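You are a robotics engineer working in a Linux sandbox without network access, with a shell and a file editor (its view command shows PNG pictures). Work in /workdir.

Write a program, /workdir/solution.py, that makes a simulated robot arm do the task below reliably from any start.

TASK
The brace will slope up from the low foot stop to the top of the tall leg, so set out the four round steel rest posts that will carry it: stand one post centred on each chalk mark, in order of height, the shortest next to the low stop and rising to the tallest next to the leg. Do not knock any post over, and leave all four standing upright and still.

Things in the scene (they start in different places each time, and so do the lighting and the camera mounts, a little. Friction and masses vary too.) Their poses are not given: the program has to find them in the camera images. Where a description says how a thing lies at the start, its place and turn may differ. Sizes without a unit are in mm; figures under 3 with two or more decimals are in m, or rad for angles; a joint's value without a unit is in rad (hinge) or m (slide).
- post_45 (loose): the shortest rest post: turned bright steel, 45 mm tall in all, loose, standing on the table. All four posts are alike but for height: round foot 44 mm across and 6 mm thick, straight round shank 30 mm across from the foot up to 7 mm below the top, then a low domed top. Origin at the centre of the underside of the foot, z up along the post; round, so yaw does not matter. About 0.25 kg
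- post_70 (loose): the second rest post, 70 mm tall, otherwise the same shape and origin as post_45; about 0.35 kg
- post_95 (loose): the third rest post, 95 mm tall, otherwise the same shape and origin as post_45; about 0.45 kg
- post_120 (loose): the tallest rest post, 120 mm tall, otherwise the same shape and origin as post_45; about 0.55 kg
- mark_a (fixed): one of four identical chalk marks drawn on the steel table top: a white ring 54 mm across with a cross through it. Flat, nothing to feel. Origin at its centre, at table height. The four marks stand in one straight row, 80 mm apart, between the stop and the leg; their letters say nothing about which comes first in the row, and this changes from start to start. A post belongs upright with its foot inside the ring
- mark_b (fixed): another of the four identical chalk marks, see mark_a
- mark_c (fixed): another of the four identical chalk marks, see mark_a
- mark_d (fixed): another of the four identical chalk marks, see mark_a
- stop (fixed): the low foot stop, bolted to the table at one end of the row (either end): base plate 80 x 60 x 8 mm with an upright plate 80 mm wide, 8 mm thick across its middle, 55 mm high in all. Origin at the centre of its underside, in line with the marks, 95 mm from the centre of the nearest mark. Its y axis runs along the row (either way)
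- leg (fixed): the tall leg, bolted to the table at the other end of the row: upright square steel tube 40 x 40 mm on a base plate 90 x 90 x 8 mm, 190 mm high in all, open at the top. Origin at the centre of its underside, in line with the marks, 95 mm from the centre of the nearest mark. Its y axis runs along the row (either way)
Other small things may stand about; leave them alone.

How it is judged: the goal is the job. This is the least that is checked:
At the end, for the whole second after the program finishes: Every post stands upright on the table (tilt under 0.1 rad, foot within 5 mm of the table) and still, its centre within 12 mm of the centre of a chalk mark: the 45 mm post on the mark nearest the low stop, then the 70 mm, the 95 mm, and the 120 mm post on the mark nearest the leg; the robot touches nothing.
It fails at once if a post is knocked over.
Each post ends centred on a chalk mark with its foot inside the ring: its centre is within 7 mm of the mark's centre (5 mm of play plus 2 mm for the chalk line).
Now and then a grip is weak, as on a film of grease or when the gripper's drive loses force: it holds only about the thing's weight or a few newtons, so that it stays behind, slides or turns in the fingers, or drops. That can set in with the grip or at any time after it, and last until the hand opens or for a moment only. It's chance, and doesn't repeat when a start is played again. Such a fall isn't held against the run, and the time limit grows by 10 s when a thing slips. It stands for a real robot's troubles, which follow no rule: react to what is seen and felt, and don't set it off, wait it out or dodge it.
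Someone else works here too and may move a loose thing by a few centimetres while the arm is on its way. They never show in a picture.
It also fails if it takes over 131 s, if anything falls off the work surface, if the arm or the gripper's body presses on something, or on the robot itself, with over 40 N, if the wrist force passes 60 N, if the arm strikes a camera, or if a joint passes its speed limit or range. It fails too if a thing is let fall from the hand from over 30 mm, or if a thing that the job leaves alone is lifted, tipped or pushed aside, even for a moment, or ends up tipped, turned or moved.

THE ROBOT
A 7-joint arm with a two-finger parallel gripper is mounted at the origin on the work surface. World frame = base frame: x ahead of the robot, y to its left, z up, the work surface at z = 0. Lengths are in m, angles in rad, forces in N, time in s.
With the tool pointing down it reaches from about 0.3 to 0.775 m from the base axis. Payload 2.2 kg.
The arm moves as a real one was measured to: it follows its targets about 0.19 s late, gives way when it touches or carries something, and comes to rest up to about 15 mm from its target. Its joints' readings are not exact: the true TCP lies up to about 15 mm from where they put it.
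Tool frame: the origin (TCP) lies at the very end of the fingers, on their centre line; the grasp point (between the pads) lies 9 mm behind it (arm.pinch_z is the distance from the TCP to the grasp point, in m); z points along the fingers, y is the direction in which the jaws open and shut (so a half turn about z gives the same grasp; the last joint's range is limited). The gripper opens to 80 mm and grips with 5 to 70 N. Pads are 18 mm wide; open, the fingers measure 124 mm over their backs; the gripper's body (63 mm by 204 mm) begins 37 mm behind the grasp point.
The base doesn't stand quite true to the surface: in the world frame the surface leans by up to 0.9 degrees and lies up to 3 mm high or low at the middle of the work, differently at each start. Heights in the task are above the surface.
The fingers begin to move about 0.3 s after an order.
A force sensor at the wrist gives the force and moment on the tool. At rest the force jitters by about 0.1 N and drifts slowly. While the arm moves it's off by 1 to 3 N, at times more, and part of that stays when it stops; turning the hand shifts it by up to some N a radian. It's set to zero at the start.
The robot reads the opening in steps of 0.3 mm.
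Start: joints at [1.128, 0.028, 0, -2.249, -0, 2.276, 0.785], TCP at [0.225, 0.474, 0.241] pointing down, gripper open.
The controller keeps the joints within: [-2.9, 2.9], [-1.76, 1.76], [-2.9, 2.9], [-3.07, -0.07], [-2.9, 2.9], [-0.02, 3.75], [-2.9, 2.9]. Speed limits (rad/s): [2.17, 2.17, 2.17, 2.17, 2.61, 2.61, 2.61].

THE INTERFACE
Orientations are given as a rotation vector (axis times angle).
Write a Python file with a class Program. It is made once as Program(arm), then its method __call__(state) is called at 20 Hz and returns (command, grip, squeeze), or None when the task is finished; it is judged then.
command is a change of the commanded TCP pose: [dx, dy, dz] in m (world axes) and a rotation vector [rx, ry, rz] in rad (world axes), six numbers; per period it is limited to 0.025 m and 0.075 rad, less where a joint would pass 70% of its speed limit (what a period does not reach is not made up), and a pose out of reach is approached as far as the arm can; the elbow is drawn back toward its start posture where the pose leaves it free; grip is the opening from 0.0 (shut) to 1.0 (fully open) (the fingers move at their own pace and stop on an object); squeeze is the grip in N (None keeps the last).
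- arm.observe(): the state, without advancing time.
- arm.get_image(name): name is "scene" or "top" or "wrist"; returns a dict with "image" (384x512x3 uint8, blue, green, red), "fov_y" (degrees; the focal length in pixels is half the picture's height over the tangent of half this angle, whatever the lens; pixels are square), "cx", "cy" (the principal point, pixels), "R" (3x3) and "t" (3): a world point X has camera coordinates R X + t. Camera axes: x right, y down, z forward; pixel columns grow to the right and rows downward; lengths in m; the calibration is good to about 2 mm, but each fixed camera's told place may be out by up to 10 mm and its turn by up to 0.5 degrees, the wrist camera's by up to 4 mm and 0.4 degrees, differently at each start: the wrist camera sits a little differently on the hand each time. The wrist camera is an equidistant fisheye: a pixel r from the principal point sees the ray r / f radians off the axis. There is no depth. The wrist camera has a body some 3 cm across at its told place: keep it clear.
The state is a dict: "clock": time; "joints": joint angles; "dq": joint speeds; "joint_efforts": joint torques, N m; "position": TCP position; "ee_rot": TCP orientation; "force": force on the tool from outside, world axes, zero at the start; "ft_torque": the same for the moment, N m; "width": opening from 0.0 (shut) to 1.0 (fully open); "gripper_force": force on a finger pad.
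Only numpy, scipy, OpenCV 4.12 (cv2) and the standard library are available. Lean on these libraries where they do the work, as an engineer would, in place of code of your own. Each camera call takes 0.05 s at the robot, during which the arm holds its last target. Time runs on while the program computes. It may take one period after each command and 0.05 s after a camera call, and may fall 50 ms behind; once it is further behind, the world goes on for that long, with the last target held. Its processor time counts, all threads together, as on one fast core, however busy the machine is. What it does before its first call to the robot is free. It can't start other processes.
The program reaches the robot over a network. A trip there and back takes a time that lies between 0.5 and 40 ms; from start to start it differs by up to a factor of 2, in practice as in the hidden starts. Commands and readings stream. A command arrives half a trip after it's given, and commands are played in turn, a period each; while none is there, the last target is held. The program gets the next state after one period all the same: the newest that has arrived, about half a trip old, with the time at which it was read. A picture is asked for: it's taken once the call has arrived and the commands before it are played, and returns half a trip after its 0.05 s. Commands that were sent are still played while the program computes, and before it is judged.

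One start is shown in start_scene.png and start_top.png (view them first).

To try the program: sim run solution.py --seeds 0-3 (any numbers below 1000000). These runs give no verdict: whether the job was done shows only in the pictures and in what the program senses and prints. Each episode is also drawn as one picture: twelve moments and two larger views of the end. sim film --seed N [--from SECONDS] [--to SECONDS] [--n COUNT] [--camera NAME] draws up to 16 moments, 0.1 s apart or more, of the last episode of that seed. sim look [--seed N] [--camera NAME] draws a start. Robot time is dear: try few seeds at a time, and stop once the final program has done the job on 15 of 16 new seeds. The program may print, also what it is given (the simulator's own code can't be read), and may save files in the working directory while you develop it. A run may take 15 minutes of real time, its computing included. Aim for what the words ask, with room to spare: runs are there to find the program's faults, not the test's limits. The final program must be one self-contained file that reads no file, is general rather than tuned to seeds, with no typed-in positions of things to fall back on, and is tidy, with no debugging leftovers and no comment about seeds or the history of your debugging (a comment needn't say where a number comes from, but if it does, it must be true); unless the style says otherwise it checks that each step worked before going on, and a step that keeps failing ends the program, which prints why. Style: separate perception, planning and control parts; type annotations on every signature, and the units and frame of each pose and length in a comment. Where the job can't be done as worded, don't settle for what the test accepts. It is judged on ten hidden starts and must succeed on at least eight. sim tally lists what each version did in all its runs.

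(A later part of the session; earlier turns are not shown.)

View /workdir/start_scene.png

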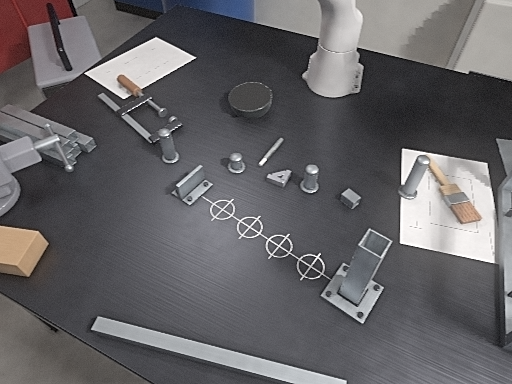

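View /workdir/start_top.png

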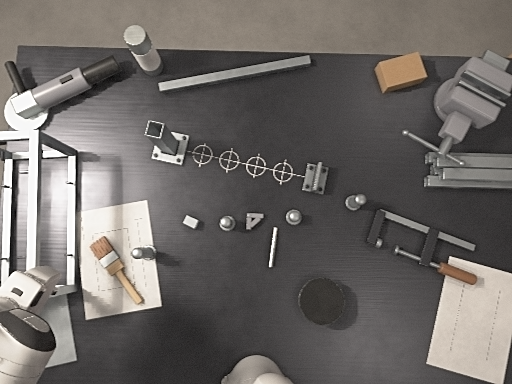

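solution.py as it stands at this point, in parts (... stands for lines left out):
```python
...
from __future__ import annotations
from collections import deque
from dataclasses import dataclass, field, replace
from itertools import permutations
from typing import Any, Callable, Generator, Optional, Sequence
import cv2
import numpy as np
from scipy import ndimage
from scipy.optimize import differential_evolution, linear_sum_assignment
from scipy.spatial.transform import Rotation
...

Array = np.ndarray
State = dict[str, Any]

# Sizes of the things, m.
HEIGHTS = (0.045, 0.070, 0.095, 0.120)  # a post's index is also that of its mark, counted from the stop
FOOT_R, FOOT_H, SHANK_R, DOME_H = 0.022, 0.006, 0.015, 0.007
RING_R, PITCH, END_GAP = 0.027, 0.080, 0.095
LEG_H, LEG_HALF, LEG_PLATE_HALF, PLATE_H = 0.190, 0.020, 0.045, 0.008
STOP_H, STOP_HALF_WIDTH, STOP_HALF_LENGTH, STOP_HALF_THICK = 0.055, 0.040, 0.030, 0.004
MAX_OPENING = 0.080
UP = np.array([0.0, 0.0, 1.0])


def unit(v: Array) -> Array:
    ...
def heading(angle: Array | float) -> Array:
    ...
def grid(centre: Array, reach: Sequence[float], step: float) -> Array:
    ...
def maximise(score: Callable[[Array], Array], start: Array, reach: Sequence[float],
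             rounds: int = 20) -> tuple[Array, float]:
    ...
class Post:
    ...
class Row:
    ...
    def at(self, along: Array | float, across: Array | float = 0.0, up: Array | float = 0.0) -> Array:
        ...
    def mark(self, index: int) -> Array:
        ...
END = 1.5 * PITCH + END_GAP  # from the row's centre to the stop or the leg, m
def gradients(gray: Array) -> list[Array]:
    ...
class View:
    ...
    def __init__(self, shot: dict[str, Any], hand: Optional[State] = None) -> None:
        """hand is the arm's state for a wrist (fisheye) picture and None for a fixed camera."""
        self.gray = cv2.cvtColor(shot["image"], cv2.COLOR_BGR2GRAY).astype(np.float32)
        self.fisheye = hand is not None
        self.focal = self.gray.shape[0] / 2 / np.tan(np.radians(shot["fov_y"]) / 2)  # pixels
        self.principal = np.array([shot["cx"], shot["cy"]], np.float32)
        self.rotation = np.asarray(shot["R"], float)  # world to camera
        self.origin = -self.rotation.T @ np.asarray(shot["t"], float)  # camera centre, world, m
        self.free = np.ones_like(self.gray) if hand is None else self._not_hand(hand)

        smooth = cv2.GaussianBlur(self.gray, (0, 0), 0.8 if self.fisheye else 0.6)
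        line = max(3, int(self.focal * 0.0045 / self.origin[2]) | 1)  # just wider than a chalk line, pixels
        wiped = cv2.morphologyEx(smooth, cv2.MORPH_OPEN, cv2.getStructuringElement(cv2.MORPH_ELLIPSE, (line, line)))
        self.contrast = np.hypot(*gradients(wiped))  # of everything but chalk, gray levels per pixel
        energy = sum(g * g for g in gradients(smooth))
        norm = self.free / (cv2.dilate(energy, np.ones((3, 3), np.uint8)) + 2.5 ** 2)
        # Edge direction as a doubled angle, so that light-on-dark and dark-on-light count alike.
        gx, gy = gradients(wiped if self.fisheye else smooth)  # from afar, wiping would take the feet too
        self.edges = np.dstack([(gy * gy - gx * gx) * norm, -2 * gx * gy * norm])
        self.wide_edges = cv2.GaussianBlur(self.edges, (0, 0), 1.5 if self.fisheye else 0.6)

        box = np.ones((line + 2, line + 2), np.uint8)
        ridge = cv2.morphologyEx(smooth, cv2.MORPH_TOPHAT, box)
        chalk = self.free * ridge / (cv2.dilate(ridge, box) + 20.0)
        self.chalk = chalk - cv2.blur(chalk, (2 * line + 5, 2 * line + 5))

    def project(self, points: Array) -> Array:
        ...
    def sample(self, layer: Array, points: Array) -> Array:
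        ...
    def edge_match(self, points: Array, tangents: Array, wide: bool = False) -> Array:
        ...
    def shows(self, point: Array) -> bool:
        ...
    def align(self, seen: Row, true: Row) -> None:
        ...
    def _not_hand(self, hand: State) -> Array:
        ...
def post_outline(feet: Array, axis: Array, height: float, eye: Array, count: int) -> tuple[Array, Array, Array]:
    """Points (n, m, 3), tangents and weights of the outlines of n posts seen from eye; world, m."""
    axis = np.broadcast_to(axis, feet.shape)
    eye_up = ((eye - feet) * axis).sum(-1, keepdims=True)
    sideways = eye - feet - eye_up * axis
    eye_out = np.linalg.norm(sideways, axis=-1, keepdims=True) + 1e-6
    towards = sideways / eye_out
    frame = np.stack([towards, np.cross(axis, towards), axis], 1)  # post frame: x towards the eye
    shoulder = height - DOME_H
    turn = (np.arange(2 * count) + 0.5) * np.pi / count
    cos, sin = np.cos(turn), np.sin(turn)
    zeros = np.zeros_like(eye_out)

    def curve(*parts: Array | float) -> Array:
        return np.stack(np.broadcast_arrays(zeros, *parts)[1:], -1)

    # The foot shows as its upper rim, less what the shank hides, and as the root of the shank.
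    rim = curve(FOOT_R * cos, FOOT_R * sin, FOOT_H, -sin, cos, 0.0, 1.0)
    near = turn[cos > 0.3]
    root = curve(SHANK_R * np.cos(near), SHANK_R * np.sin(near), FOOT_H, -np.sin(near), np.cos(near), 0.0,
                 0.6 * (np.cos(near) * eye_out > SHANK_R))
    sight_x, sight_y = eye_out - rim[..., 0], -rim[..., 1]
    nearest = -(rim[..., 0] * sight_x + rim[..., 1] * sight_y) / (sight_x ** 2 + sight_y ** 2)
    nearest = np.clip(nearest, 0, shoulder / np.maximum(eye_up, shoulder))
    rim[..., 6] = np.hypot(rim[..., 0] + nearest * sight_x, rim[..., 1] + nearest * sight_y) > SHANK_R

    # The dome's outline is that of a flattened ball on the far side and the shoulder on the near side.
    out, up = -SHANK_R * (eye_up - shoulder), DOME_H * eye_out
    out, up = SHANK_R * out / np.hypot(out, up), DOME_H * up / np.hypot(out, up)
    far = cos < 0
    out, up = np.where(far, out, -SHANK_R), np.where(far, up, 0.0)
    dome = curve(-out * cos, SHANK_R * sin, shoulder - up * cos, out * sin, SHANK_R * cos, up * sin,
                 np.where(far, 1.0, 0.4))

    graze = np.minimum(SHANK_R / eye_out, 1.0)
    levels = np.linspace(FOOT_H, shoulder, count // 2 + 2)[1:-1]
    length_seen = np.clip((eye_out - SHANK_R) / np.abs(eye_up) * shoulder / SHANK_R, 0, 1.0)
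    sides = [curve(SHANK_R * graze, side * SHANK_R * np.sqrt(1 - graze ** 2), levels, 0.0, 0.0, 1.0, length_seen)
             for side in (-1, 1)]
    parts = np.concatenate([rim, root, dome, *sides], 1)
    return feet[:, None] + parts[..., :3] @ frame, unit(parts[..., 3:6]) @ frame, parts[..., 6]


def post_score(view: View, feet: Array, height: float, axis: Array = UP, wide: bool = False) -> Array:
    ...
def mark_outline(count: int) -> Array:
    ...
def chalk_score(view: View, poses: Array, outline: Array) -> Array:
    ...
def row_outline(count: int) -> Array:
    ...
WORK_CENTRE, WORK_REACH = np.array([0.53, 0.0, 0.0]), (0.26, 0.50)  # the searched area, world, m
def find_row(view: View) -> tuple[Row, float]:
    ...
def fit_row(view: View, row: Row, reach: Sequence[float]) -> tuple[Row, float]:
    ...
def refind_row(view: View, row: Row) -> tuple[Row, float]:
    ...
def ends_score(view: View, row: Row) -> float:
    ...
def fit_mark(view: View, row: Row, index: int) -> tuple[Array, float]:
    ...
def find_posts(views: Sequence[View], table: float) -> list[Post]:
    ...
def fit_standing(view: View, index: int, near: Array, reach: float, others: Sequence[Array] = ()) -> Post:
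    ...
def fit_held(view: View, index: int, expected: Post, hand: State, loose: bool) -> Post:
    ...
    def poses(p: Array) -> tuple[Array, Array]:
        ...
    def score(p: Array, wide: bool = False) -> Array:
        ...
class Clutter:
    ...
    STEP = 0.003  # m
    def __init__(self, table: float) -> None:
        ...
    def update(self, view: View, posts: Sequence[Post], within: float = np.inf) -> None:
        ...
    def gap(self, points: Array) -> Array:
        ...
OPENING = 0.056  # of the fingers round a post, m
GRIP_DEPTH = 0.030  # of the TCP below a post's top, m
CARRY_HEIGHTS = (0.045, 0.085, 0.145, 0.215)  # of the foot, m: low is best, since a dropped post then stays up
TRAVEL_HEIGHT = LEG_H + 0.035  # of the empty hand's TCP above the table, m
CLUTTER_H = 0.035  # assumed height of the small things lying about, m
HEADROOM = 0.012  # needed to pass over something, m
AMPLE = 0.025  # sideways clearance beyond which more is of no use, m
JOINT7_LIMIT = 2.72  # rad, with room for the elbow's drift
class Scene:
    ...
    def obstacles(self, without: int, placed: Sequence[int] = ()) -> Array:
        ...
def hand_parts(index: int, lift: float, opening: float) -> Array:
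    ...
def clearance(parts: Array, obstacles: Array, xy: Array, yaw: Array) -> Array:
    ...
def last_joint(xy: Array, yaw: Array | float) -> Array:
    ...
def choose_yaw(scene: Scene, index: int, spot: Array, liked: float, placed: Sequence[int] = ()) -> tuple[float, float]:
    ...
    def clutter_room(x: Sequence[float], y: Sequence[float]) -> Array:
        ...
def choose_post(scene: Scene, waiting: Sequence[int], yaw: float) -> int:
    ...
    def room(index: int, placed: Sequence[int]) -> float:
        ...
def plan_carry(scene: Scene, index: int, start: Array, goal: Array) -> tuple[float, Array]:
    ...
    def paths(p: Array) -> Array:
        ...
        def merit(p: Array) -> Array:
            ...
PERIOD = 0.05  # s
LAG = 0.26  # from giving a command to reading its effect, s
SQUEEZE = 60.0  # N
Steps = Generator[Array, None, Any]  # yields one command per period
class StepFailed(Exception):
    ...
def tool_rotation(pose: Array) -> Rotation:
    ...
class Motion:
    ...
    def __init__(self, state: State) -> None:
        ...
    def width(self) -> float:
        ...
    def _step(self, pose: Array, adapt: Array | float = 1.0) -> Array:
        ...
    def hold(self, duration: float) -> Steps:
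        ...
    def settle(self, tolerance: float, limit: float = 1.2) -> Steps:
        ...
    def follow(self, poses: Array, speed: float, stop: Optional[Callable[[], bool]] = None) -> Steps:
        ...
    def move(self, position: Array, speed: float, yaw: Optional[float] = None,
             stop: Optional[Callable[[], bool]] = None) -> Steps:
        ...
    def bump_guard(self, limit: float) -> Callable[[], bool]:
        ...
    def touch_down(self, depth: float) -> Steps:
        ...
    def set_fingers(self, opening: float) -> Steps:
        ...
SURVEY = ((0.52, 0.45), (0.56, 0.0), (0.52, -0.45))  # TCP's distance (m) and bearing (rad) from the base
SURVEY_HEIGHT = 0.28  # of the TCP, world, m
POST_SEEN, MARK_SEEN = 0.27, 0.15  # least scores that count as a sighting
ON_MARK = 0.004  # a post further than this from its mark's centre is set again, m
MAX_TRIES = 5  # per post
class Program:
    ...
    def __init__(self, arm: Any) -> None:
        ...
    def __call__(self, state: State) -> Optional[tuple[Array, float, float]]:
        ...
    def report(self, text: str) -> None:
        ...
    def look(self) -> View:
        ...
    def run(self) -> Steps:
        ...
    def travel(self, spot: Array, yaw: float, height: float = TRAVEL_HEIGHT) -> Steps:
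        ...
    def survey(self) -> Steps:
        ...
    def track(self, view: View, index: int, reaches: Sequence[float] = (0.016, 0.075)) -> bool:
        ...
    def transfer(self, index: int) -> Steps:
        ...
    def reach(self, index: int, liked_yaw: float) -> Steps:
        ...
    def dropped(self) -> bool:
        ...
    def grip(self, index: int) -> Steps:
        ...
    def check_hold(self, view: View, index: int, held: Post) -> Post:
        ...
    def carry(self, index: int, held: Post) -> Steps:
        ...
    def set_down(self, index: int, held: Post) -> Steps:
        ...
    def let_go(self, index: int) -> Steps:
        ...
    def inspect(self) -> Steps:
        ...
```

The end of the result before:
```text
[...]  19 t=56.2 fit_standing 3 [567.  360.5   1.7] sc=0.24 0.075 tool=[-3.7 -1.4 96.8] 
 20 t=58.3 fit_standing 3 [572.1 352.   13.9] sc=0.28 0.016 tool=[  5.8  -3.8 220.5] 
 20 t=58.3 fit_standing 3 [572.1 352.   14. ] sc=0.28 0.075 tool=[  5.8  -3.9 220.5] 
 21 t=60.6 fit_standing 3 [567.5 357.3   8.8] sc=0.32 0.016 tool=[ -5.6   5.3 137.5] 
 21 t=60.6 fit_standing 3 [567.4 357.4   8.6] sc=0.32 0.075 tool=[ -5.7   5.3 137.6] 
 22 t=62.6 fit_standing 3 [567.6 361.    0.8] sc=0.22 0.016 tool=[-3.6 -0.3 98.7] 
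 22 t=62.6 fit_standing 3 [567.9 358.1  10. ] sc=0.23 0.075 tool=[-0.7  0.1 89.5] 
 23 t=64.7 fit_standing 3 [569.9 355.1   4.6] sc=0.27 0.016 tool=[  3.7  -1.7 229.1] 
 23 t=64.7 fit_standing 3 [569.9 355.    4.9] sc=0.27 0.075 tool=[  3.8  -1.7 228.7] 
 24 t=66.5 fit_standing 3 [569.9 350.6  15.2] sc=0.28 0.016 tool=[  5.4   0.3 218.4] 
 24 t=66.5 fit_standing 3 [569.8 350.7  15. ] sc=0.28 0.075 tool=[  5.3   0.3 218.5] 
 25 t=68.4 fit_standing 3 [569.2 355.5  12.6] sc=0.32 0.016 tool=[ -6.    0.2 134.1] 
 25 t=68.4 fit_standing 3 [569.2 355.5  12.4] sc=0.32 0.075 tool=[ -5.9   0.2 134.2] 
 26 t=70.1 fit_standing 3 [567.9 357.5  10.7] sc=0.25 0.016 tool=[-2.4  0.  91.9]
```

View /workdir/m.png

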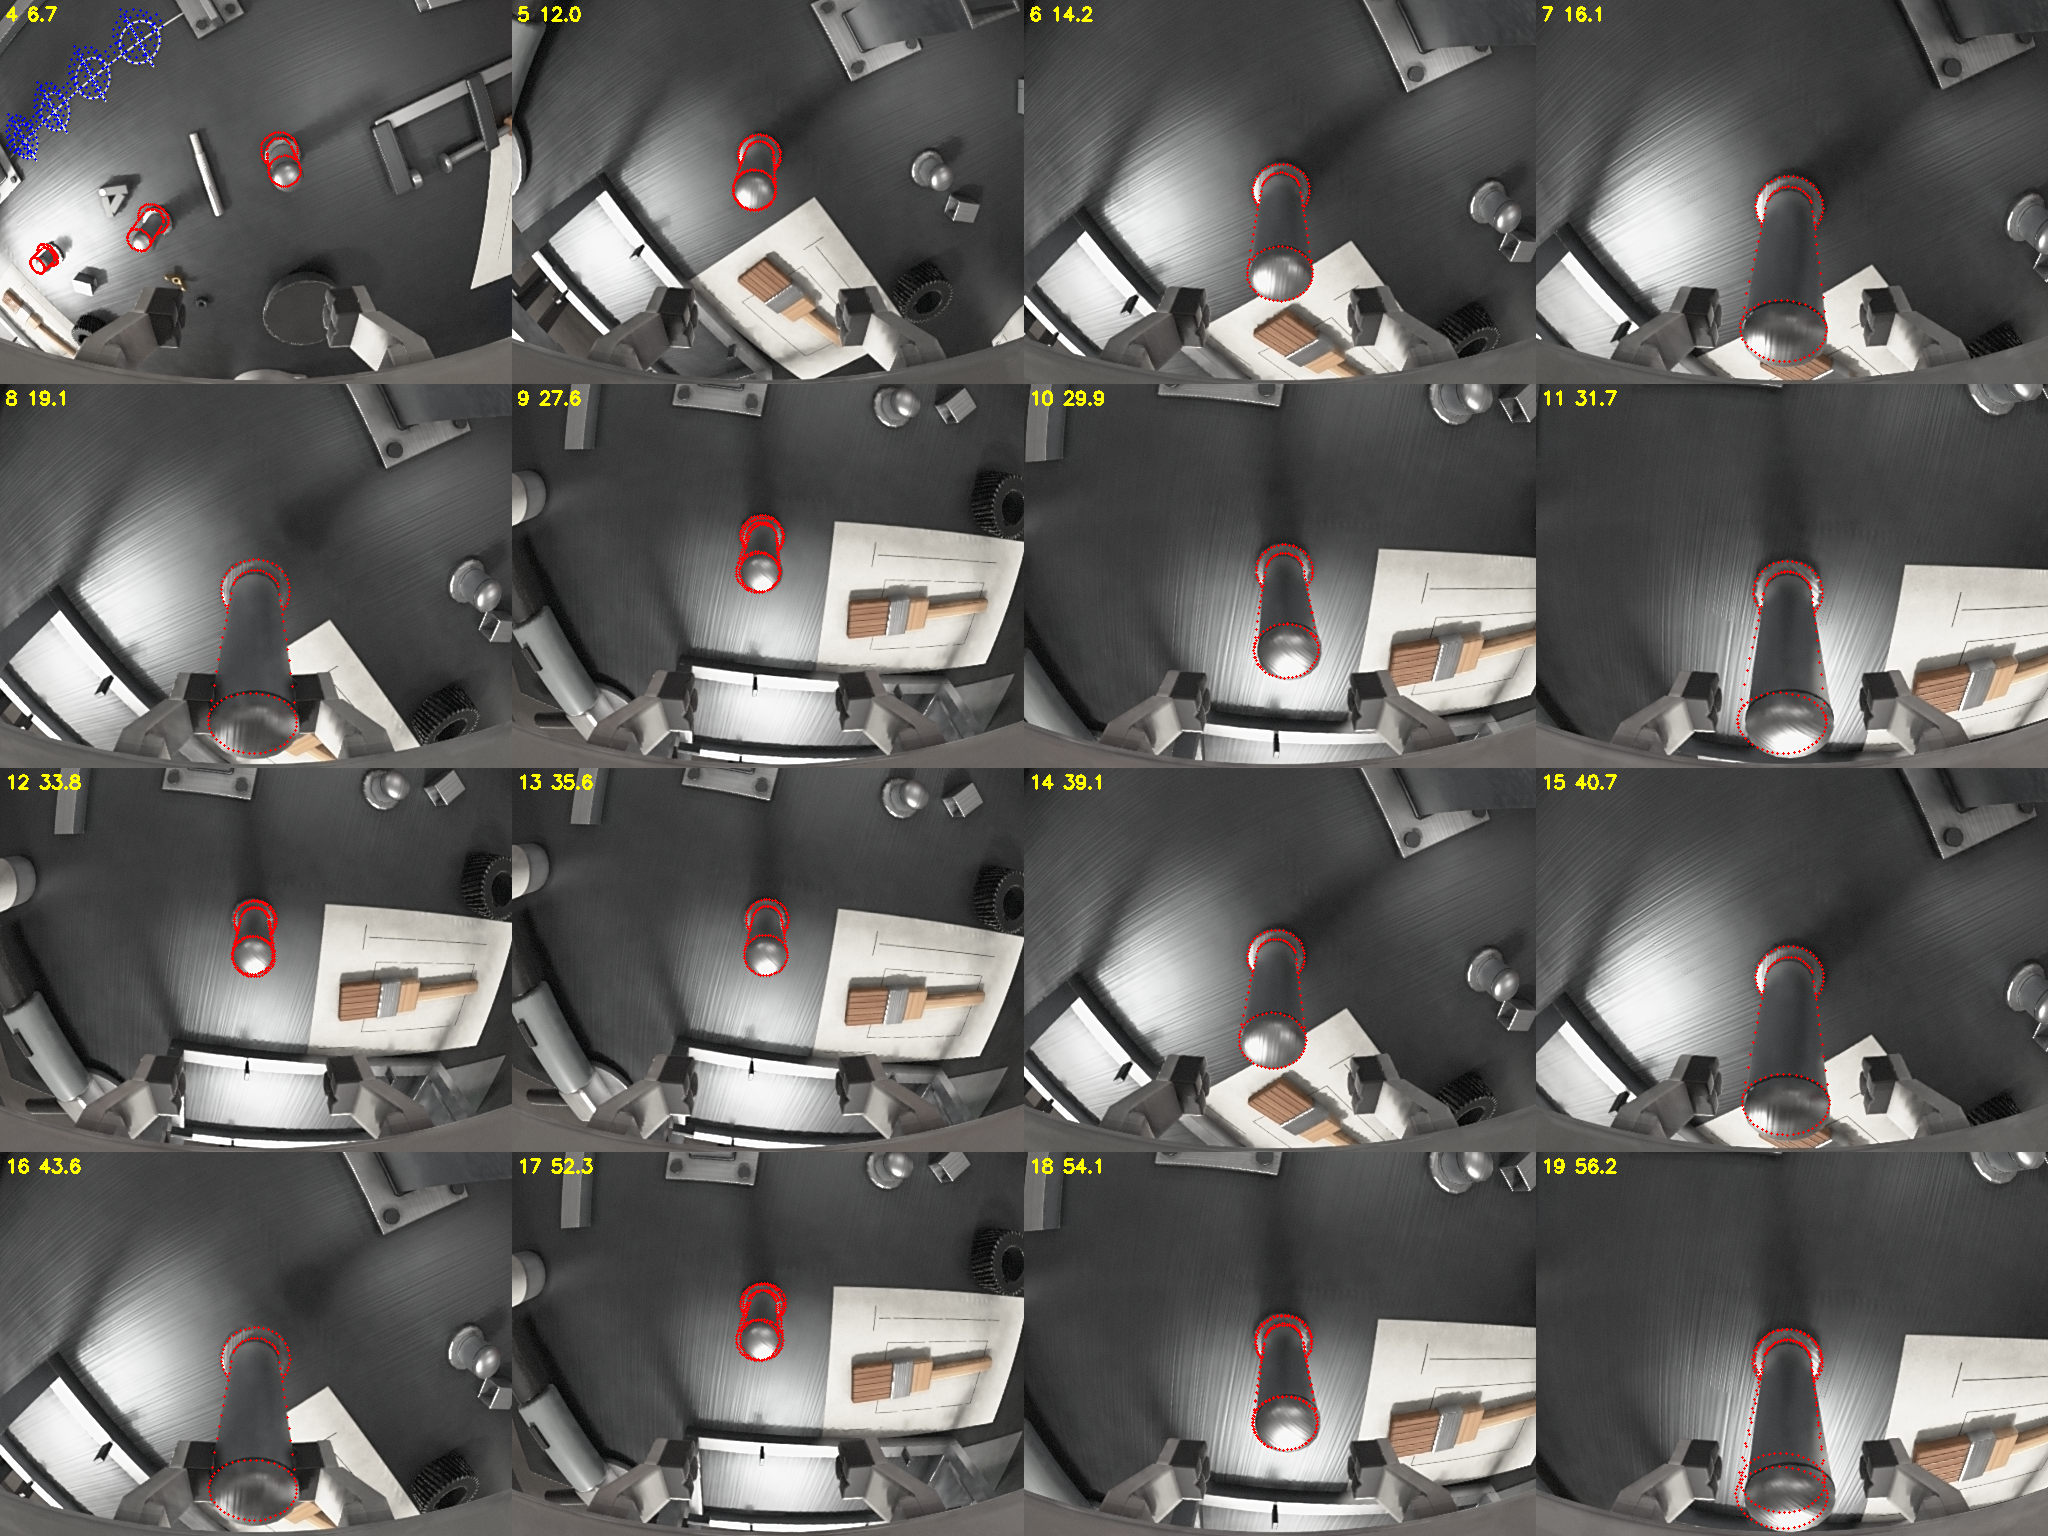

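```bash
cd /workdir; cat > t4.py <<'E'
import pickle
from solution import *
R=pickle.load(open('data/run0.pkl','rb'))
o=[];o2=[]
for n in (6,7,8,11):
    _,im,st=R['shots'][n]; v=View(im,st)
    f=lambda a: cv2.resize(a[150:384,195:320],None,fx=4,fy=4,interpolation=cv2.INTER_CUBIC)
    o.append(f(im['image'])); o2.append(f(cv2.cvtColor((np.linalg.norm(v.edges,axis=2)*255).clip(0,255).astype(np.uint8),8)))
cv2.imwrite('m.png',np.vstack([np.hstack(o),np.hstack(o2)]))
import numpy as np
np.set_printoptions(precision=1,suppress=True,linewidth=170)
for st,pose,trim,op in R['log'][190:470:3]:
    print(f"{st['clock']:.2f}",pose[:3]*1000,(st['position']-pose[:3])*1000,(Rotation.from_rotvec(st['ee_rot'])*tool_rotation(pose).inv()).as_rotvec()*57.3,trim*1000,st['force'],round(st['width']*80,1),round(st['gripper_force']))
E
python3 t4.py
```

View /workdir/m.png

```text
12.58 [567.8 350.  176.6] [-5.7 -4.4 47.7] [-1.1  0.3 -0.3] [ 1.   4.4 -0.1  0.4 13.5 -2.2] [ 0.9 -1.3  0.7] 56.1 0
12.73 [570.1 350.8 153.9] [-5.9 -3.6 47.9] [-1.   0.7 -0.4] [ 1.4  4.9 -1.2  4.2 10.9 -0.7] [ 0.6 -1.8  0.9] 56.1 0
12.88 [570.8 351.  146.9] [-3.  -1.8 24.5] [-0.8  0.8 -0.4] [ 1.6  5.1 -2.   6.6  8.7  0.5] [ 0.7 -1.1 -0.3] 56.1 0
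13.03 [570.8 351.  146.8] [-1.7 -1.4  1.2] [-0.8  1.  -0.3] [ 2.   5.4 -1.6 10.1  4.2  2. ] [ 1.2 -1.7 -1. ] 56.1 0
13.18 [570.8 351.  146.8] [-1.1 -1.  -5.4] [-0.6  0.9 -0.3] [ 2.4  5.8  0.7 14.4 -2.1  3.7] [ 0.9 -1.4 -0.7] 56.1 0
13.33 [570.8 351.  146.8] [ 0.7  0.7 -3.8] [-0.3  0.6 -0.2] [ 2.1  5.5  1.8 16.2 -5.3  4.6] [ 0.7 -1.5 -0.1] 56.1 0
13.48 [570.8 351.  146.8] [ 1.8  1.7 -2.6] [-0.1  0.3 -0.1] [ 1.4  4.9  2.8 16.9 -7.2  5.1] [ 0.4 -1.2 -0.1] 56.1 0
13.63 [570.8 351.  146.8] [ 2.3  1.9 -1.6] [-0.1  0.2 -0. ] [ 0.6  4.2  3.3 17.2 -8.2  5.4] [ 0.8 -1.5 -0.2] 56.1 0
13.78 [570.8 351.  146.8] [ 2.7  1.9 -0.6] [-0.   0.1 -0. ] [-0.3  3.6  3.5 17.2 -8.7  5.5] [ 1.  -1.3 -0. ] 56.1 0
13.93 [570.8 351.  146.8] [3.  1.9 0.1] [ 0.  0. -0.] [-1.4  2.9  3.4 17.2 -8.9  5.5] [ 0.9 -1.3  0.1] 56.1 0
14.08 [570.8 351.  146.8] [3.1 1.9 0.5] [0. 0. 0.] [-2.5  2.2  3.2 17.1 -8.9  5.5] [ 0.8 -1.3  0.1] 56.1 0
14.35 [570.7 351.1 145.9] [2.3 1.4 0.9] [ 0. -0.  0.] [-3.5  1.5  3.1 17.  -8.8  5.4] [ 0.9 -1.5 -0. ] 56.1 0
14.50 [570.4 351.5 139.6] [2.1 0.7 7. ] [ 0. -0.  0.] [-4.2  1.1  3.1 17.  -8.7  5.4] [ 0.9 -1.3  0.1] 56.1 0
14.65 [569.8 352.  131. ] [ 1.7 -0.3 13.6] [ 0.  -0.1  0. ] [-4.4  0.9  3.2 16.7 -8.4  5.4] [ 1.  -1.6  0.1] 56.1 0
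14.80 [569.3 352.5 122.4] [-0.3 -1.7 17.4] [ 0.  -0.1  0. ] [-4.1  1.2  2.1 16.5 -8.   5.3] [ 1.  -1.6  0.1] 56.1 0
14.95 [568.8 353.  113.9] [-2.3 -2.9 19.8] [ 0.  -0.1  0. ] [-3.   1.9  0.3 16.5 -7.6  5.1] [ 0.7 -1.6 -0. ] 56.1 0
15.10 [568.3 353.5 106.1] [-2.9 -3.1 18.9] [ 0.  -0.1  0.1] [-1.8  2.6 -1.4 16.4 -7.3  4.8] [ 0.8 -1.   0.5] 56.1 0
15.25 [568.2 353.6 103.8] [-3.1 -2.6 10.4] [ 0.  -0.   0.1] [-0.7  3.2 -2.4 16.3 -7.2  4.4] [ 1.1 -1.2 -0. ] 56.1 0
15.40 [568.2 353.6 103.8] [-3.7 -2.6  1.4] [-0.   0.1  0.1] [ 0.5  4.1 -2.6 16.5 -7.8  4.1] [ 0.9 -1.6 -0.4] 56.1 0
15.55 [568.2 353.6 103.8] [-4.  -2.7 -1.7] [-0.1  0.1  0. ] [ 2.   5.1 -1.9 16.9 -8.8  4. ] [ 0.7 -1.9 -0.6] 56.1 0
15.70 [568.2 353.6 103.8] [-2.9 -2.  -0.6] [ 0. -0. -0.] [ 3.   5.8 -1.7 16.9 -8.8  4.3] [ 1.  -1.4  0. ] 56.1 0
15.85 [568.2 353.6 103.8] [-1.4 -0.9  1.1] [ 0.1 -0.2 -0.1] [ 3.4  6.  -2.1 16.  -7.4  4.7] [ 0.9 -1.3  0.1] 56.1 0
16.00 [568.2 353.6 103.8] [-0.5 -0.3  1.4] [ 0.2 -0.3 -0. ] [ 3.6  6.1 -2.7 14.9 -5.7  5. ] [ 1.  -1.2  0.1] 56.1 0
16.34 [567.6 354.1 102.9] [ 0.8 -0.2  0.7] [ 0.2 -0.3 -0. ] [ 3.5  6.1 -2.7 13.4 -3.3  5.2] [ 0.9 -1.5 -0.1] 56.1 0
16.49 [566.3 355.2 100.6] [ 2.2 -1.1  2.7] [ 0.2 -0.2 -0. ] [ 3.3  6.  -2.6 12.3 -1.7  5.3] [ 1.  -1.5  0.1] 56.1 0
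16.64 [566.1 355.3 100.2] [ 1.5 -0.7  1.8] [ 0.1 -0.1  0. ] [ 3.2  5.9 -2.5 11.6 -0.9  5.2] [ 0.8 -1.2  0.1] 56.1 0
16.79 [566.1 355.3 100.2] [0.3 0.1 0.2] [ 0.  -0.   0.1] [ 3.   5.9 -2.6 11.3 -0.8  4.5] [ 0.8 -1.5 -0.6] 56.1 0
16.94 [566.1 355.3 100.2] [-0.   0.3 -0.4] [0.  0.  0.1] [ 3.1  5.8 -2.5 11.3 -0.8  4.1] [ 0.8 -1.5 -0.3] 56.1 0
17.09 [566.1 355.3 100.2] [ 0.1  0.2 -0.4] [0. 0. 0.] [ 3.1  5.8 -2.5 11.3 -0.8  4.1] [ 1.1 -1.5  0.2] 56.1 0
17.24 [566.1 355.3 100.2] [ 0.3  0.  -0.3] [ 0. -0. -0.] [ 3.1  5.8 -2.5 11.3 -0.8  4.1] [ 1.2 -1.4  0. ] 56.1 0
17.39 [566.1 355.3 100.2] [ 0.3  0.  -0.3] [-0. -0. -0.] [ 3.1  5.8 -2.5 11.3 -0.8  4.1] [ 1.2 -1.7  0. ] 46.0 0
17.54 [566.1 355.3 100.2] [ 0.2  0.1 -0.3] [-0.  -0.  -0.1] [ 3.1  5.8 -2.5 11.3 -0.8  4.1] [ 1.3 -1.  -0.3] 31.4 1
17.69 [566.1 355.3 100.4] [ 0.3  0.3 -0.5] [-0. -0. -0.] [ 3.   5.7 -2.4 11.4 -0.7  4.3] [ 0.5 -1.8  0.3] 28.9 60
17.84 [566.1 355.3 106.1] [ 0.3  0.3 -6.1] [-0.  -0.  -0.1] [ 2.9  5.6 -2.3 11.5 -0.5  4.6] [ 0.4 -1.6  0.5] 28.9 60
17.99 [566.1 355.3 117.1] [  0.4   0.3 -17.1] [-0. -0. -0.] [ 2.7  5.5 -1.9 11.6 -0.2  4.9] [ 0.3 -1.8 -1.7] 28.9 60
18.14 [566.1 355.3 128.4] [  0.7   0.4 -28.1] [ 0.  -0.1 -0. ] [ 2.5  5.4  1.3 11.3  0.1  5.1] [ 0.6 -1.7 -5.8] 28.9 60
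18.29 [566.1 355.3 139.4] [  2.4   1.4 -35.7] [ 0.2 -0.2 -0. ] [ 1.7  4.9  7.5 10.3  1.5  5.1] [ 1.4 -1.5 -6.6] 28.9 60
18.44 [566.1 355.3 145. ] [  3.8   2.2 -29. ] [ 0.1 -0.2 -0. ] [ 0.7  4.3 11.6  9.7  2.5  5.1] [ 0.7 -1.1 -6. ] 28.9 60
18.59 [566.1 355.3 145.2] [  4.2   2.5 -12. ] [ 0.1 -0.3 -0. ] [-0.4  3.6 14.2  9.2  3.6  5.2] [ 0.5 -1.1 -4.7] 28.9 60
18.74 [566.1 355.3 145.2] [ 3.9  2.6 -0.8] [ 0.2 -0.3 -0. ] [-1.8  2.8 14.4  8.2  5.7  5.4] [ 0.8 -1.5 -4.6] 28.9 60
18.89 [566.1 355.3 145.2] [3.5 2.5 1.7] [ 0.1 -0.3 -0. ] [-3.   1.9 13.5  7.4  7.3  5.4] [ 1.3 -1.2 -5.5] 28.9 60
19.04 [566.1 355.3 144.6] [2.7 1.8 1.2] [ 0.  -0.1  0. ] [-3.9  1.3 13.4  7.3  7.8  5.4] [ 1.  -1.6 -5.7] 28.9 60
19.35 [566.1 355.3 142.8] [1.4 0.8 1.3] [-0.1  0.1  0. ] [-4.6  0.9 13.4  7.9  7.2  5.3] [ 1.1 -1.3 -5.8] 28.9 60
19.50 [566.1 355.3 141. ] [0.7 0.4 2.3] [-0.1  0.2  0. ] [-4.8  0.7 13.4  8.6  6.2  5.3] [ 1.1 -1.2 -5.6] 28.9 60
19.65 [566.1 355.3 139.2] [-0.5 -0.3  2.7] [-0.2  0.3  0. ] [-4.6  0.9 13.4 10.   4.1  5.2] [ 1.1 -1.1 -5.4] 28.9 60
19.80 [566.1 355.3 137.4] [-1.5 -0.9  3.2] [-0.3  0.5  0. ] [-4.1  1.2 13.4 11.9  1.1  5.2] [ 1.  -1.  -5.5] 28.9 60
19.95 [566.1 355.3 135.6] [-2.2 -1.4  4.1] [-0.4  0.6  0. ] [-3.3  1.7 13.4 14.2 -2.5  5.1] [ 0.9 -1.5 -5.4] 28.9 60
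20.10 [566.1 355.3 133.8] [-2.7 -1.8  5.3] [-0.4  0.7 -0. ] [-2.4  2.4 13.4 16.8 -6.6  5.1] [ 1.  -1.3 -5.4] 28.9 60
20.25 [566.1 355.3 132. ] [-3.1 -2.   6.6] [-0.4  0.7 -0. ] [ -1.3   3.1  13.4  19.5 -10.9   5.1] [ 0.9 -1.3 -5.5] 28.9 60
20.40 [566.1 355.3 130.2] [-2.8 -1.8  7.8] [-0.3  0.5 -0. ] [ -0.3   3.7  13.4  21.4 -13.9   5.1] [ 0.9 -1.4 -5.5] 28.9 60
20.55 [566.1 355.3 128.4] [-2.4 -1.6  8.7] [-0.2  0.3 -0. ] [  0.5   4.2  13.4  22.4 -15.7   5.1] [ 1.1 -1.5 -5.7] 28.9 60
20.70 [566.1 355.3 126.6] [-1.9 -1.2  9. ] [-0.1  0.2 -0. ] [  1.2   4.6  13.4  23.  -16.7   5.1] [ 1.3 -1.3 -5.8] 28.9 60
20.85 [566.1 355.3 124.8] [-1.6 -1.   8.7] [-0.1  0.1 -0. ] [  1.7   5.   13.4  23.3 -17.4   5.1] [ 1.  -1.6 -5.3] 28.9 60
21.00 [566.1 355.3 123. ] [-1.4 -0.9  8.5] [-0.   0.1 -0. ] [  2.2   5.3  13.4  23.5 -17.8   5.1] [ 0.7 -1.5 -5.5] 28.9 60
21.15 [566.1 355.3 121.2] [-1.2 -0.8  8.4] [-0.   0.1 -0. ] [  2.6   5.6  13.4  23.6 -18.1   5.1] [ 1.1 -1.2 -5.5] 28.9 60
21.30 [566.1 355.3 119.4] [-1.1 -0.7  8.4] [-0.  0. -0.] [  3.    5.8  13.4  23.7 -18.3   5.1] [ 0.9 -0.9 -5.6] 28.9 60
21.45 [566.1 355.3 117.6] [-1.1 -0.7  8.4] [-0.  0.  0.] [  3.4   6.1  13.4  23.7 -18.4   5.1] [ 1.1 -1.3 -5.5] 28.9 60
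21.60 [566.1 355.3 115.8] [-1.  -0.6  8.4] [0. 0. 0.] [  3.8   6.3  13.4  23.7 -18.5   5.1] [ 1.3 -1.3 -5.5] 28.9 60
21.75 [566.1 355.3 114. ] [-1.  -0.6  8.3] [0. 0. 0.] [  4.1   6.5  13.4  23.6 -18.6   5.1] [ 1.  -0.7 -5.8] 28.9 60
21.90 [566.1 355.3 112.2] [-1.  -0.6  8.3] [0. 0. 0.] [  4.5   6.7  13.4  23.6 -18.7   5.1] [ 1.  -1.2 -5.4] 28.9 60
22.05 [566.1 355.3 110.4] [-0.9 -0.6  8.3] [ 0.  0. -0.] [  4.8   6.9  13.4  23.6 -18.8   5.1] [ 0.8 -1.3 -5.3] 28.9 60
22.20 [566.1 355.3 108.6] [-0.9 -0.6  8.3] [0. 0. 0.] [  5.1   7.1  13.4  23.6 -18.9   5.1] [ 1.  -1.3 -5.6] 28.9 60
22.35 [566.1 355.3 106.8] [-0.9 -0.6  8.2] [0. 0. 0.] [  5.4   7.3  13.4  23.6 -18.9   5.1] [ 0.9 -0.9 -5.7] 28.9 60
22.50 [566.1 355.3 105. ] [-0.9 -0.6  8.2] [0. 0. 0.] [  5.8   7.5  13.4  23.5 -19.    5.1] [ 1.  -1.2 -5.5] 28.9 60
22.65 [566.1 355.3 103.2] [-0.9 -0.6  8.2] [ 0.  0. -0.] [  6.1   7.8  13.4  23.5 -19.1   5.1] [ 0.9 -1.5 -5.5] 28.9 60
22.80 [566.1 355.3 101.4] [-0.9 -0.6  8.2] [0. 0. 0.] [  6.4   8.   13.4  23.5 -19.2   5.1] [ 1.1 -1.2 -5.7] 28.9 60
22.95 [566.1 355.3  99.6] [-0.9 -0.6  8.2] [0. 0. 0.] [  6.8   8.2  13.4  23.4 -19.3   5.1] [ 0.9 -1.2 -5.5] 28.9 60
23.10 [566.1 355.3  97.8] [-0.7 -0.5  8.3] [ 0.  0. -0.] [  7.    8.3  13.4  23.4 -19.4   5.1] [ 0.9 -1.3 -5.5] 28.9 60
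23.25 [566.1 355.3  96. ] [-0.4 -0.3  8.3] [ 0.  0. -0.] [  7.2   8.4  13.4  23.4 -19.4   5.1] [ 0.9 -1.4 -5.4] 28.9 60
23.40 [566.1 355.3  94.2] [-0.2 -0.1  8.3] [ 0.  0. -0.] [  7.2   8.4  13.4  23.3 -19.5   5.1] [ 1.  -1.3 -5.5] 28.9 60
23.55 [566.1 355.3  92.4] [-0.1 -0.   8.3] [ 0.  0. -0.] [  7.3   8.4  13.4  23.2 -19.5   5.1] [ 1.1 -1.3 -5.4] 28.9 60
23.70 [566.1 355.3  90.6] [0.3 0.3 9.5] [ 0. -0.  0.] [  7.1   8.4  13.4  22.9 -19.2   5.1] [ 0.8 -1.7 -4. ] 28.9 60
23.85 [566.1 355.3  90. ] [ 0.4  0.3 10.1] [ 0. -0. -0.] [  7.1   8.3  13.4  22.8 -19.1   5.1] [ 0.5 -1.7 -3.3] 28.9 60
24.00 [566.1 355.3  90. ] [ 0.4  0.3 10.1] [ 0.  -0.1  0. ] [  7.1   8.3  13.4  22.8 -19.1   5.1] [ 0.4 -1.9 -3.1] 28.9 60
24.15 [566.1 355.3  90. ] [ 0.5  0.4 10.1] [ 0.1 -0.1  0. ] [  7.1   8.3  13.4  22.8 -19.1   5.1] [ 0.5 -1.9 -0.5] 30.7 0
24.30 [566.1 355.3  90. ] [ 3.2  2.  12.9] [ 0.3 -0.5 -0. ] [  7.1   8.3  13.4  22.8 -19.1   5.1] [ 1.3 -1.6  0. ] 43.7 0
24.45 [566.1 355.3  90. ] [ 4.4  2.7 14.3] [ 0.4 -0.6 -0. ] [  7.1   8.3  13.4  22.8 -19.1   5.1] [ 1.  -1.7  0.1] 55.1 0
24.60 [566.1 355.3  90. ] [ 4.4  2.8 14.4] [ 0.4 -0.6 -0. ] [  7.1   8.3  13.4  22.8 -19.1   5.1] [ 1.  -1.5  0.1] 56.1 0
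24.75 [566.1 355.3  93.1] [ 4.4  2.8 11.3] [ 0.4 -0.6 -0. ] [  4.8   6.9   5.9  19.1 -13.4   5.2] [ 0.8 -1.6  0.1] 56.1 0
24.90 [566.1 355.3 111.3] [ 4.2  2.6 -7.7] [ 0.4 -0.6 -0. ] [  3.5   6.1   1.9  17.2 -10.4   5.2] [ 0.8 -1.6 -0. ] 56.1 0
25.05 [566.1 355.3 144.5] [  4.4   2.8 -40.5] [ 0.4 -0.6  0. ] [ 2.   5.1 -1.  14.8 -6.7  5.2] [ 1.  -1.7 -0.9] 56.1 0
25.20 [566.1 355.3 180.8] [  6.5   4.  -65.6] [ 0.6 -1.   0. ] [ 0.3  4.   0.8 11.8 -1.8  5.2] [ 1.1 -1.7 -1.2] 56.1 0
25.35 [566.1 355.3 214. ] [  7.3   4.1 -67.7] [ 0.4 -0.9 -0. ] [-0.5  3.5  2.  10.9 -0.1  5.2] [-0.  -1.7 -0.7] 56.1 0
25.50 [566.1 355.3 232.2] [  7.    3.7 -43.4] [ 0.3 -0.9 -0. ] [-1.3  3.2  2.6 10.3  1.5  5.3] [ 1.6 -1.3  0.2] 56.1 0
25.65 [566.1 355.3 235.2] [  5.1   2.7 -11.3] [ 0.4 -1.  -0.1] [-2.2  2.6  2.4  9.   4.7  5.5] [ 1.  -1.4  1.3] 56.1 0
25.80 [566.1 355.3 235.2] [2.9 1.7 3.5] [ 0.5 -1.1  0.4] [-3.3  2.   0.8  6.1 11.6  6.2] [ 0.5 -1.6  0.9] 56.1 0
25.95 [566.1 355.3 235.2] [1.6 1.  3.3] [ 0.3 -0.7  4. ] [-3.8  1.7 -0.4  4.3 16.   6.8] [ 1.1 -1.3  0.2] 56.1 0
26.10 [566.1 355.3 235.2] [ 0.9 -0.3  1.7] [ 0.2 -0.3 10.9] [-4.   1.7 -0.8  3.1 17.3  5.9] [ 1.1 -1.7  0.5] 56.1 0
26.25 [566.1 355.3 235.2] [ 0.9 -1.5  0.5] [ 0.3 -0.1 15.9] [-4.   1.8 -0.9  2.8 17.4  5.6] [ 1.  -1.8  0.1] 56.1 0
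26.40 [566.1 355.3 235.2] [ 0.7 -1.5  0.1] [ 0.2 -0.  17.8] [-4.1  1.9 -0.9  2.6 17.4  5.1] [ 1.2 -2.4  0.1] 56.1 0
26.55 [566.1 355.3 235.2] [ 0.2 -0.9  0.1] [ 0.2 -0.  17.7] [-4.1  1.9 -0.9  2.5 17.4  4.3] [ 0.9 -1.9 -0.5] 56.1 0
26.70 [566.1 355.3 235.2] [-0.1 -0.5  0.3] [ 0.2 -0.  14.5] [-4.1  2.  -0.9  2.4 17.4  3.4] [ 0.5 -1.7 -0.2] 56.1 0
26.85 [566.1 355.3 235.2] [-0.2 -0.4  0.3] [ 0.2 -0.   8.5] [-4.1  2.  -0.9  2.2 17.4  1.6] [-0.5 -2.3 -0.2] 56.1 0
27.00 [566.1 355.3 235.2] [-0.3 -0.2  0.3] [ 0.2 -0.   3.7] [-4.   2.  -0.9  1.8 17.5 -4.2] [-0.  -2.1  0.2] 56.1 0
```

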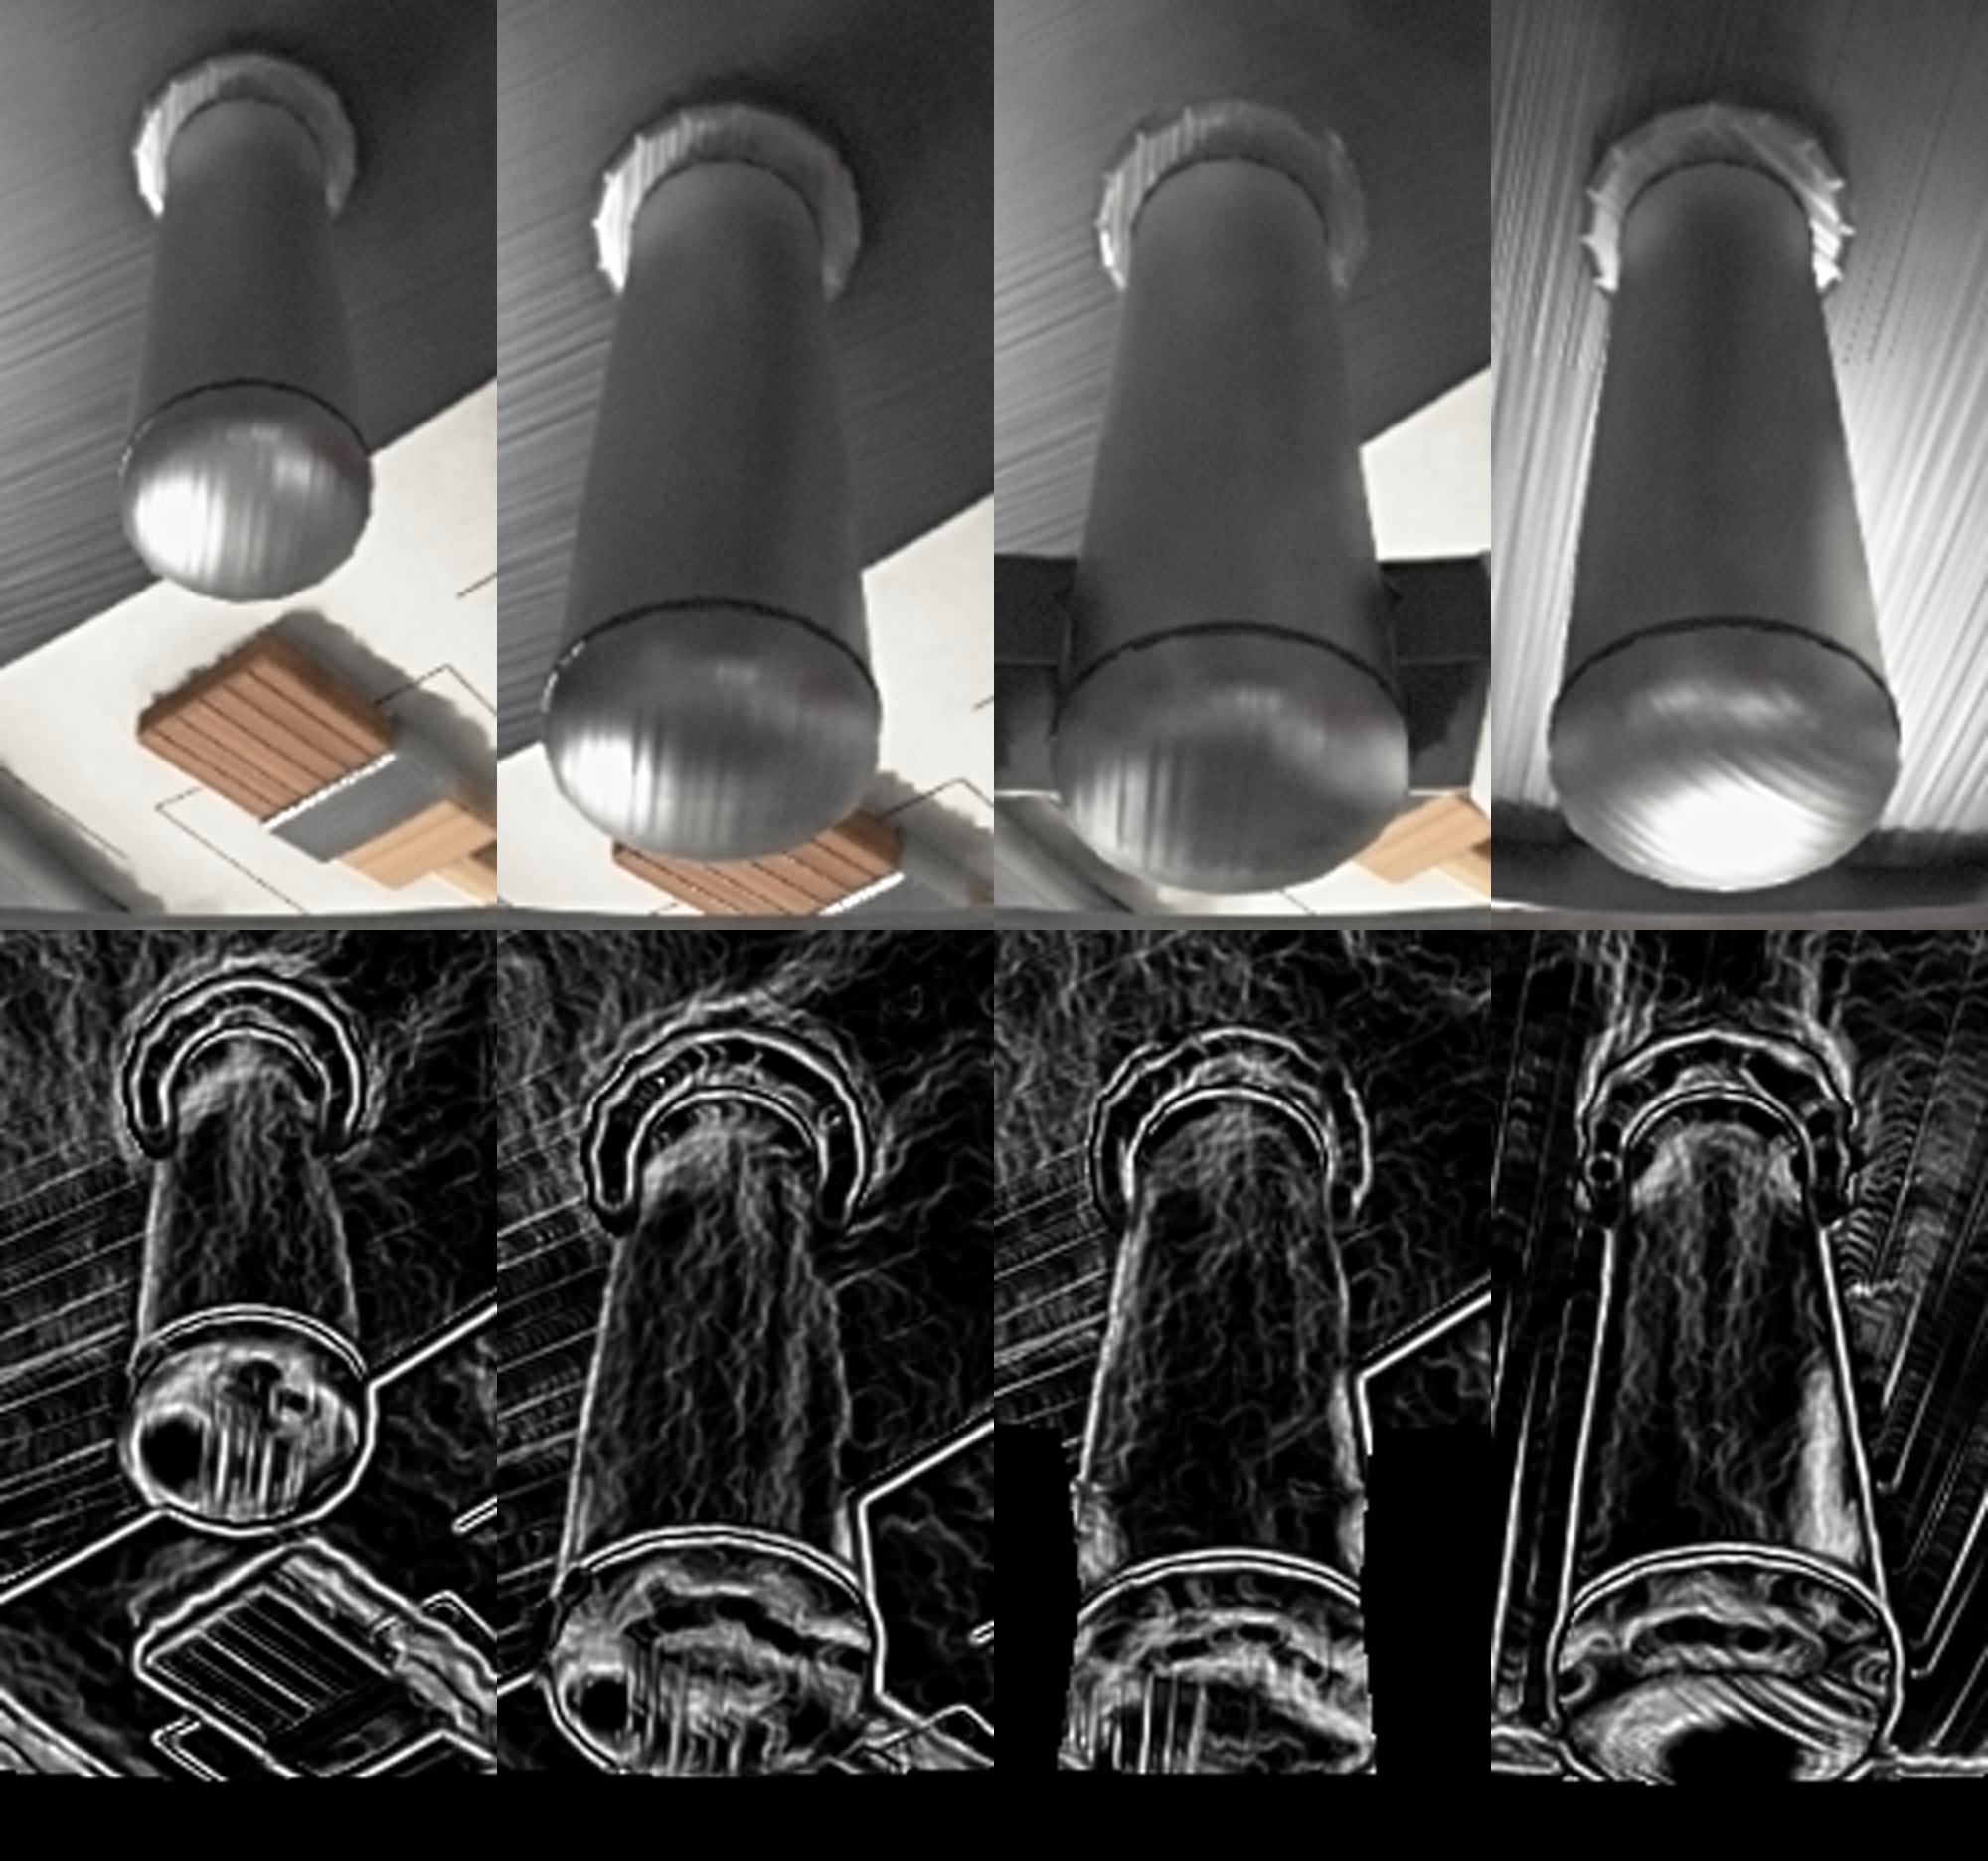

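```bash
cd /workdir; python3 - <<'E'
s=open('solution.py').read()
s=s.replace('''        self.edges = np.dstack([(gy * gy - gx * gx) * norm, -2 * gx * gy * norm])
        self.wide_edges = cv2.GaussianBlur(self.edges, (0, 0), 1.5 if self.fisheye else 0.6)
''','''        edges = np.dstack([(gy * gy - gx * gx) * norm, -2 * gx * gy * norm])
        self.edges = cv2.GaussianBlur(edges, (0, 0), 1.0)
        self.wide_edges = cv2.GaussianBlur(edges, (0, 0), 2.0 if self.fisheye else 0.6)
''')
s=s.replace("RING_R, PITCH,","RIM_R, GROOVE_DEPTH, RIM_Z, DOME_V = 0.021, 0.011, 0.006, 0.007\nRING_R, PITCH,")
s=s.replace("rim = curve(FOOT_R * cos, FOOT_R * sin, FOOT_H,","rim = curve(RIM_R * cos, RIM_R * sin, RIM_Z,")
a=s.index("    # The dome's outline is"); b=s.index("    graze =")
s=s[:a]+'''    # The top shows as the far side of a flattened ball and the near side of the line turned below it.
    out, up = -SHANK_R * (eye_up - shoulder), DOME_V * eye_out
    out, up = SHANK_R * out / np.hypot(out, up), DOME_V * up / np.hypot(out, up)
    far = cos < 0
    out, up = np.where(far, out, -SHANK_R), np.where(far, up, 0.0)
    dome = curve(-out * cos, SHANK_R * sin, np.where(far, height - DOME_V, height - GROOVE_DEPTH) - up * cos,
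                 out * sin, SHANK_R * cos, up * sin, 1.0)

'''+s[b:]
open('solution.py','w').write(s)
E
cat > t5.py <<'E'
import pickle, solution as S
from solution import *
np.set_printoptions(precision=1,suppress=True,linewidth=170)
R=pickle.load(open('data/run0.pkl','rb'))
cases=[]
for name,n,i,p,ax,sc,x in R['ev']:
    if n in (5,6,7,8,9,10,11,14,16,18) and name.startswith('fit') and n not in [c[0] for c in cases]:
        _,im,st=R['shots'][n]; cases.append((n,View(im,st),i,p))
def fit(v,i,p,r=40):
    return maximise(lambda q:post_score(v,q[:,:3],HEIGHTS[i],unit(np.c_[q[:,3:],np.ones(len(q))])),np.r_[p,0,0],(.006,.006,.01,.05,.05),r)
for it in range(2):
  for nm,vals in (('GROOVE_DEPTH',[7,8,9,10,11,12,13,14,16]),('RIM_R',[20,20.5,21,21.5,22,22.5]),('DOME_V',[5,6,7,8,9,10]),('RIM_Z',[3,4,5,6,7])):
    sc=[]
    for x in vals:
        setattr(S,nm,x/1000); sc.append(np.mean([fit(*c[1:])[1] for c in cases]))
    setattr(S,nm,vals[np.argmax(sc)]/1000); print(nm,vals,np.array(sc)*100)
for c in cases:
    p,s=fit(*c[1:]); p2,s2=fit(*c[1:],25);print(c[0],p[:3]*1000,p[3:]*57.3,round(s,2),'|',p2[:3]*1000,round(s2,2))
E
OMP_NUM_THREADS=1 python3 t5.py
```

```text
GROOVE_DEPTH [7, 8, 9, 10, 11, 12, 13, 14, 16] [29.9 30.2 30.5 30.5 30.7 29.4 30.5 29.5 28. ]
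RIM_R [20, 20.5, 21, 21.5, 22, 22.5] [29.3 30.2 30.7 31.8 32.  31.6]
DOME_V [5, 6, 7, 8, 9, 10] [31.9 31.9 32.  31.9 31.7 30. ]
RIM_Z [3, 4, 5, 6, 7] [31.8 31.9 32.  32.  31.9]
GROOVE_DEPTH [7, 8, 9, 10, 11, 12, 13, 14, 16] [30.6 31.1 31.5 31.8 32.  31.9 31.6 31.2 29.6]
RIM_R [20, 20.5, 21, 21.5, 22, 22.5] [29.2 30.7 30.6 31.8 32.  31.8]
DOME_V [5, 6, 7, 8, 9, 10] [31.8 32.  32.  32.  31.7 31.5]
RIM_Z [3, 4, 5, 6, 7] [31.8 31.9 32.  32.  31.9]
5 [570.3 352.2   4.8] [-2.6  0.6] 0.29 | [570.3 352.1   4.8] 0.29
6 [567.  354.4   6.9] [-2.6  0.7] 0.37 | [567.  354.4   7. ] 0.37
7 [566.  355.6   9.2] [-1.9  0.5] 0.31 | [566.  355.6   9.2] 0.31
8 [568.3 357.1  55. ] [-2.8  0.6] 0.22 | [568.2 357.1  54.9] 0.22
9 [572.9 354.    3. ] [-2.1  2.2] 0.32 | [572.9 354.    2.9] 0.32
10 [569.8 356.7   9.9] [-1.8  0.5] 0.39 | [569.8 356.7  10. ] 0.39
11 [568.4 358.2  11.4] [-1.7  0.3] 0.32 | [568.4 358.2  11.4] 0.32
14 [566.8 354.3   7.3] [-2.6  0.7] 0.38 | [566.8 354.3   7.4] 0.38
16 [567.1 355.7  57.2] [-2.9  0.2] 0.22 | [567.2 355.6  57.2] 0.22
18 [569.5 356.3  10.4] [-1.8  0.4] 0.39 | [569.5 356.3  10.4] 0.39
```

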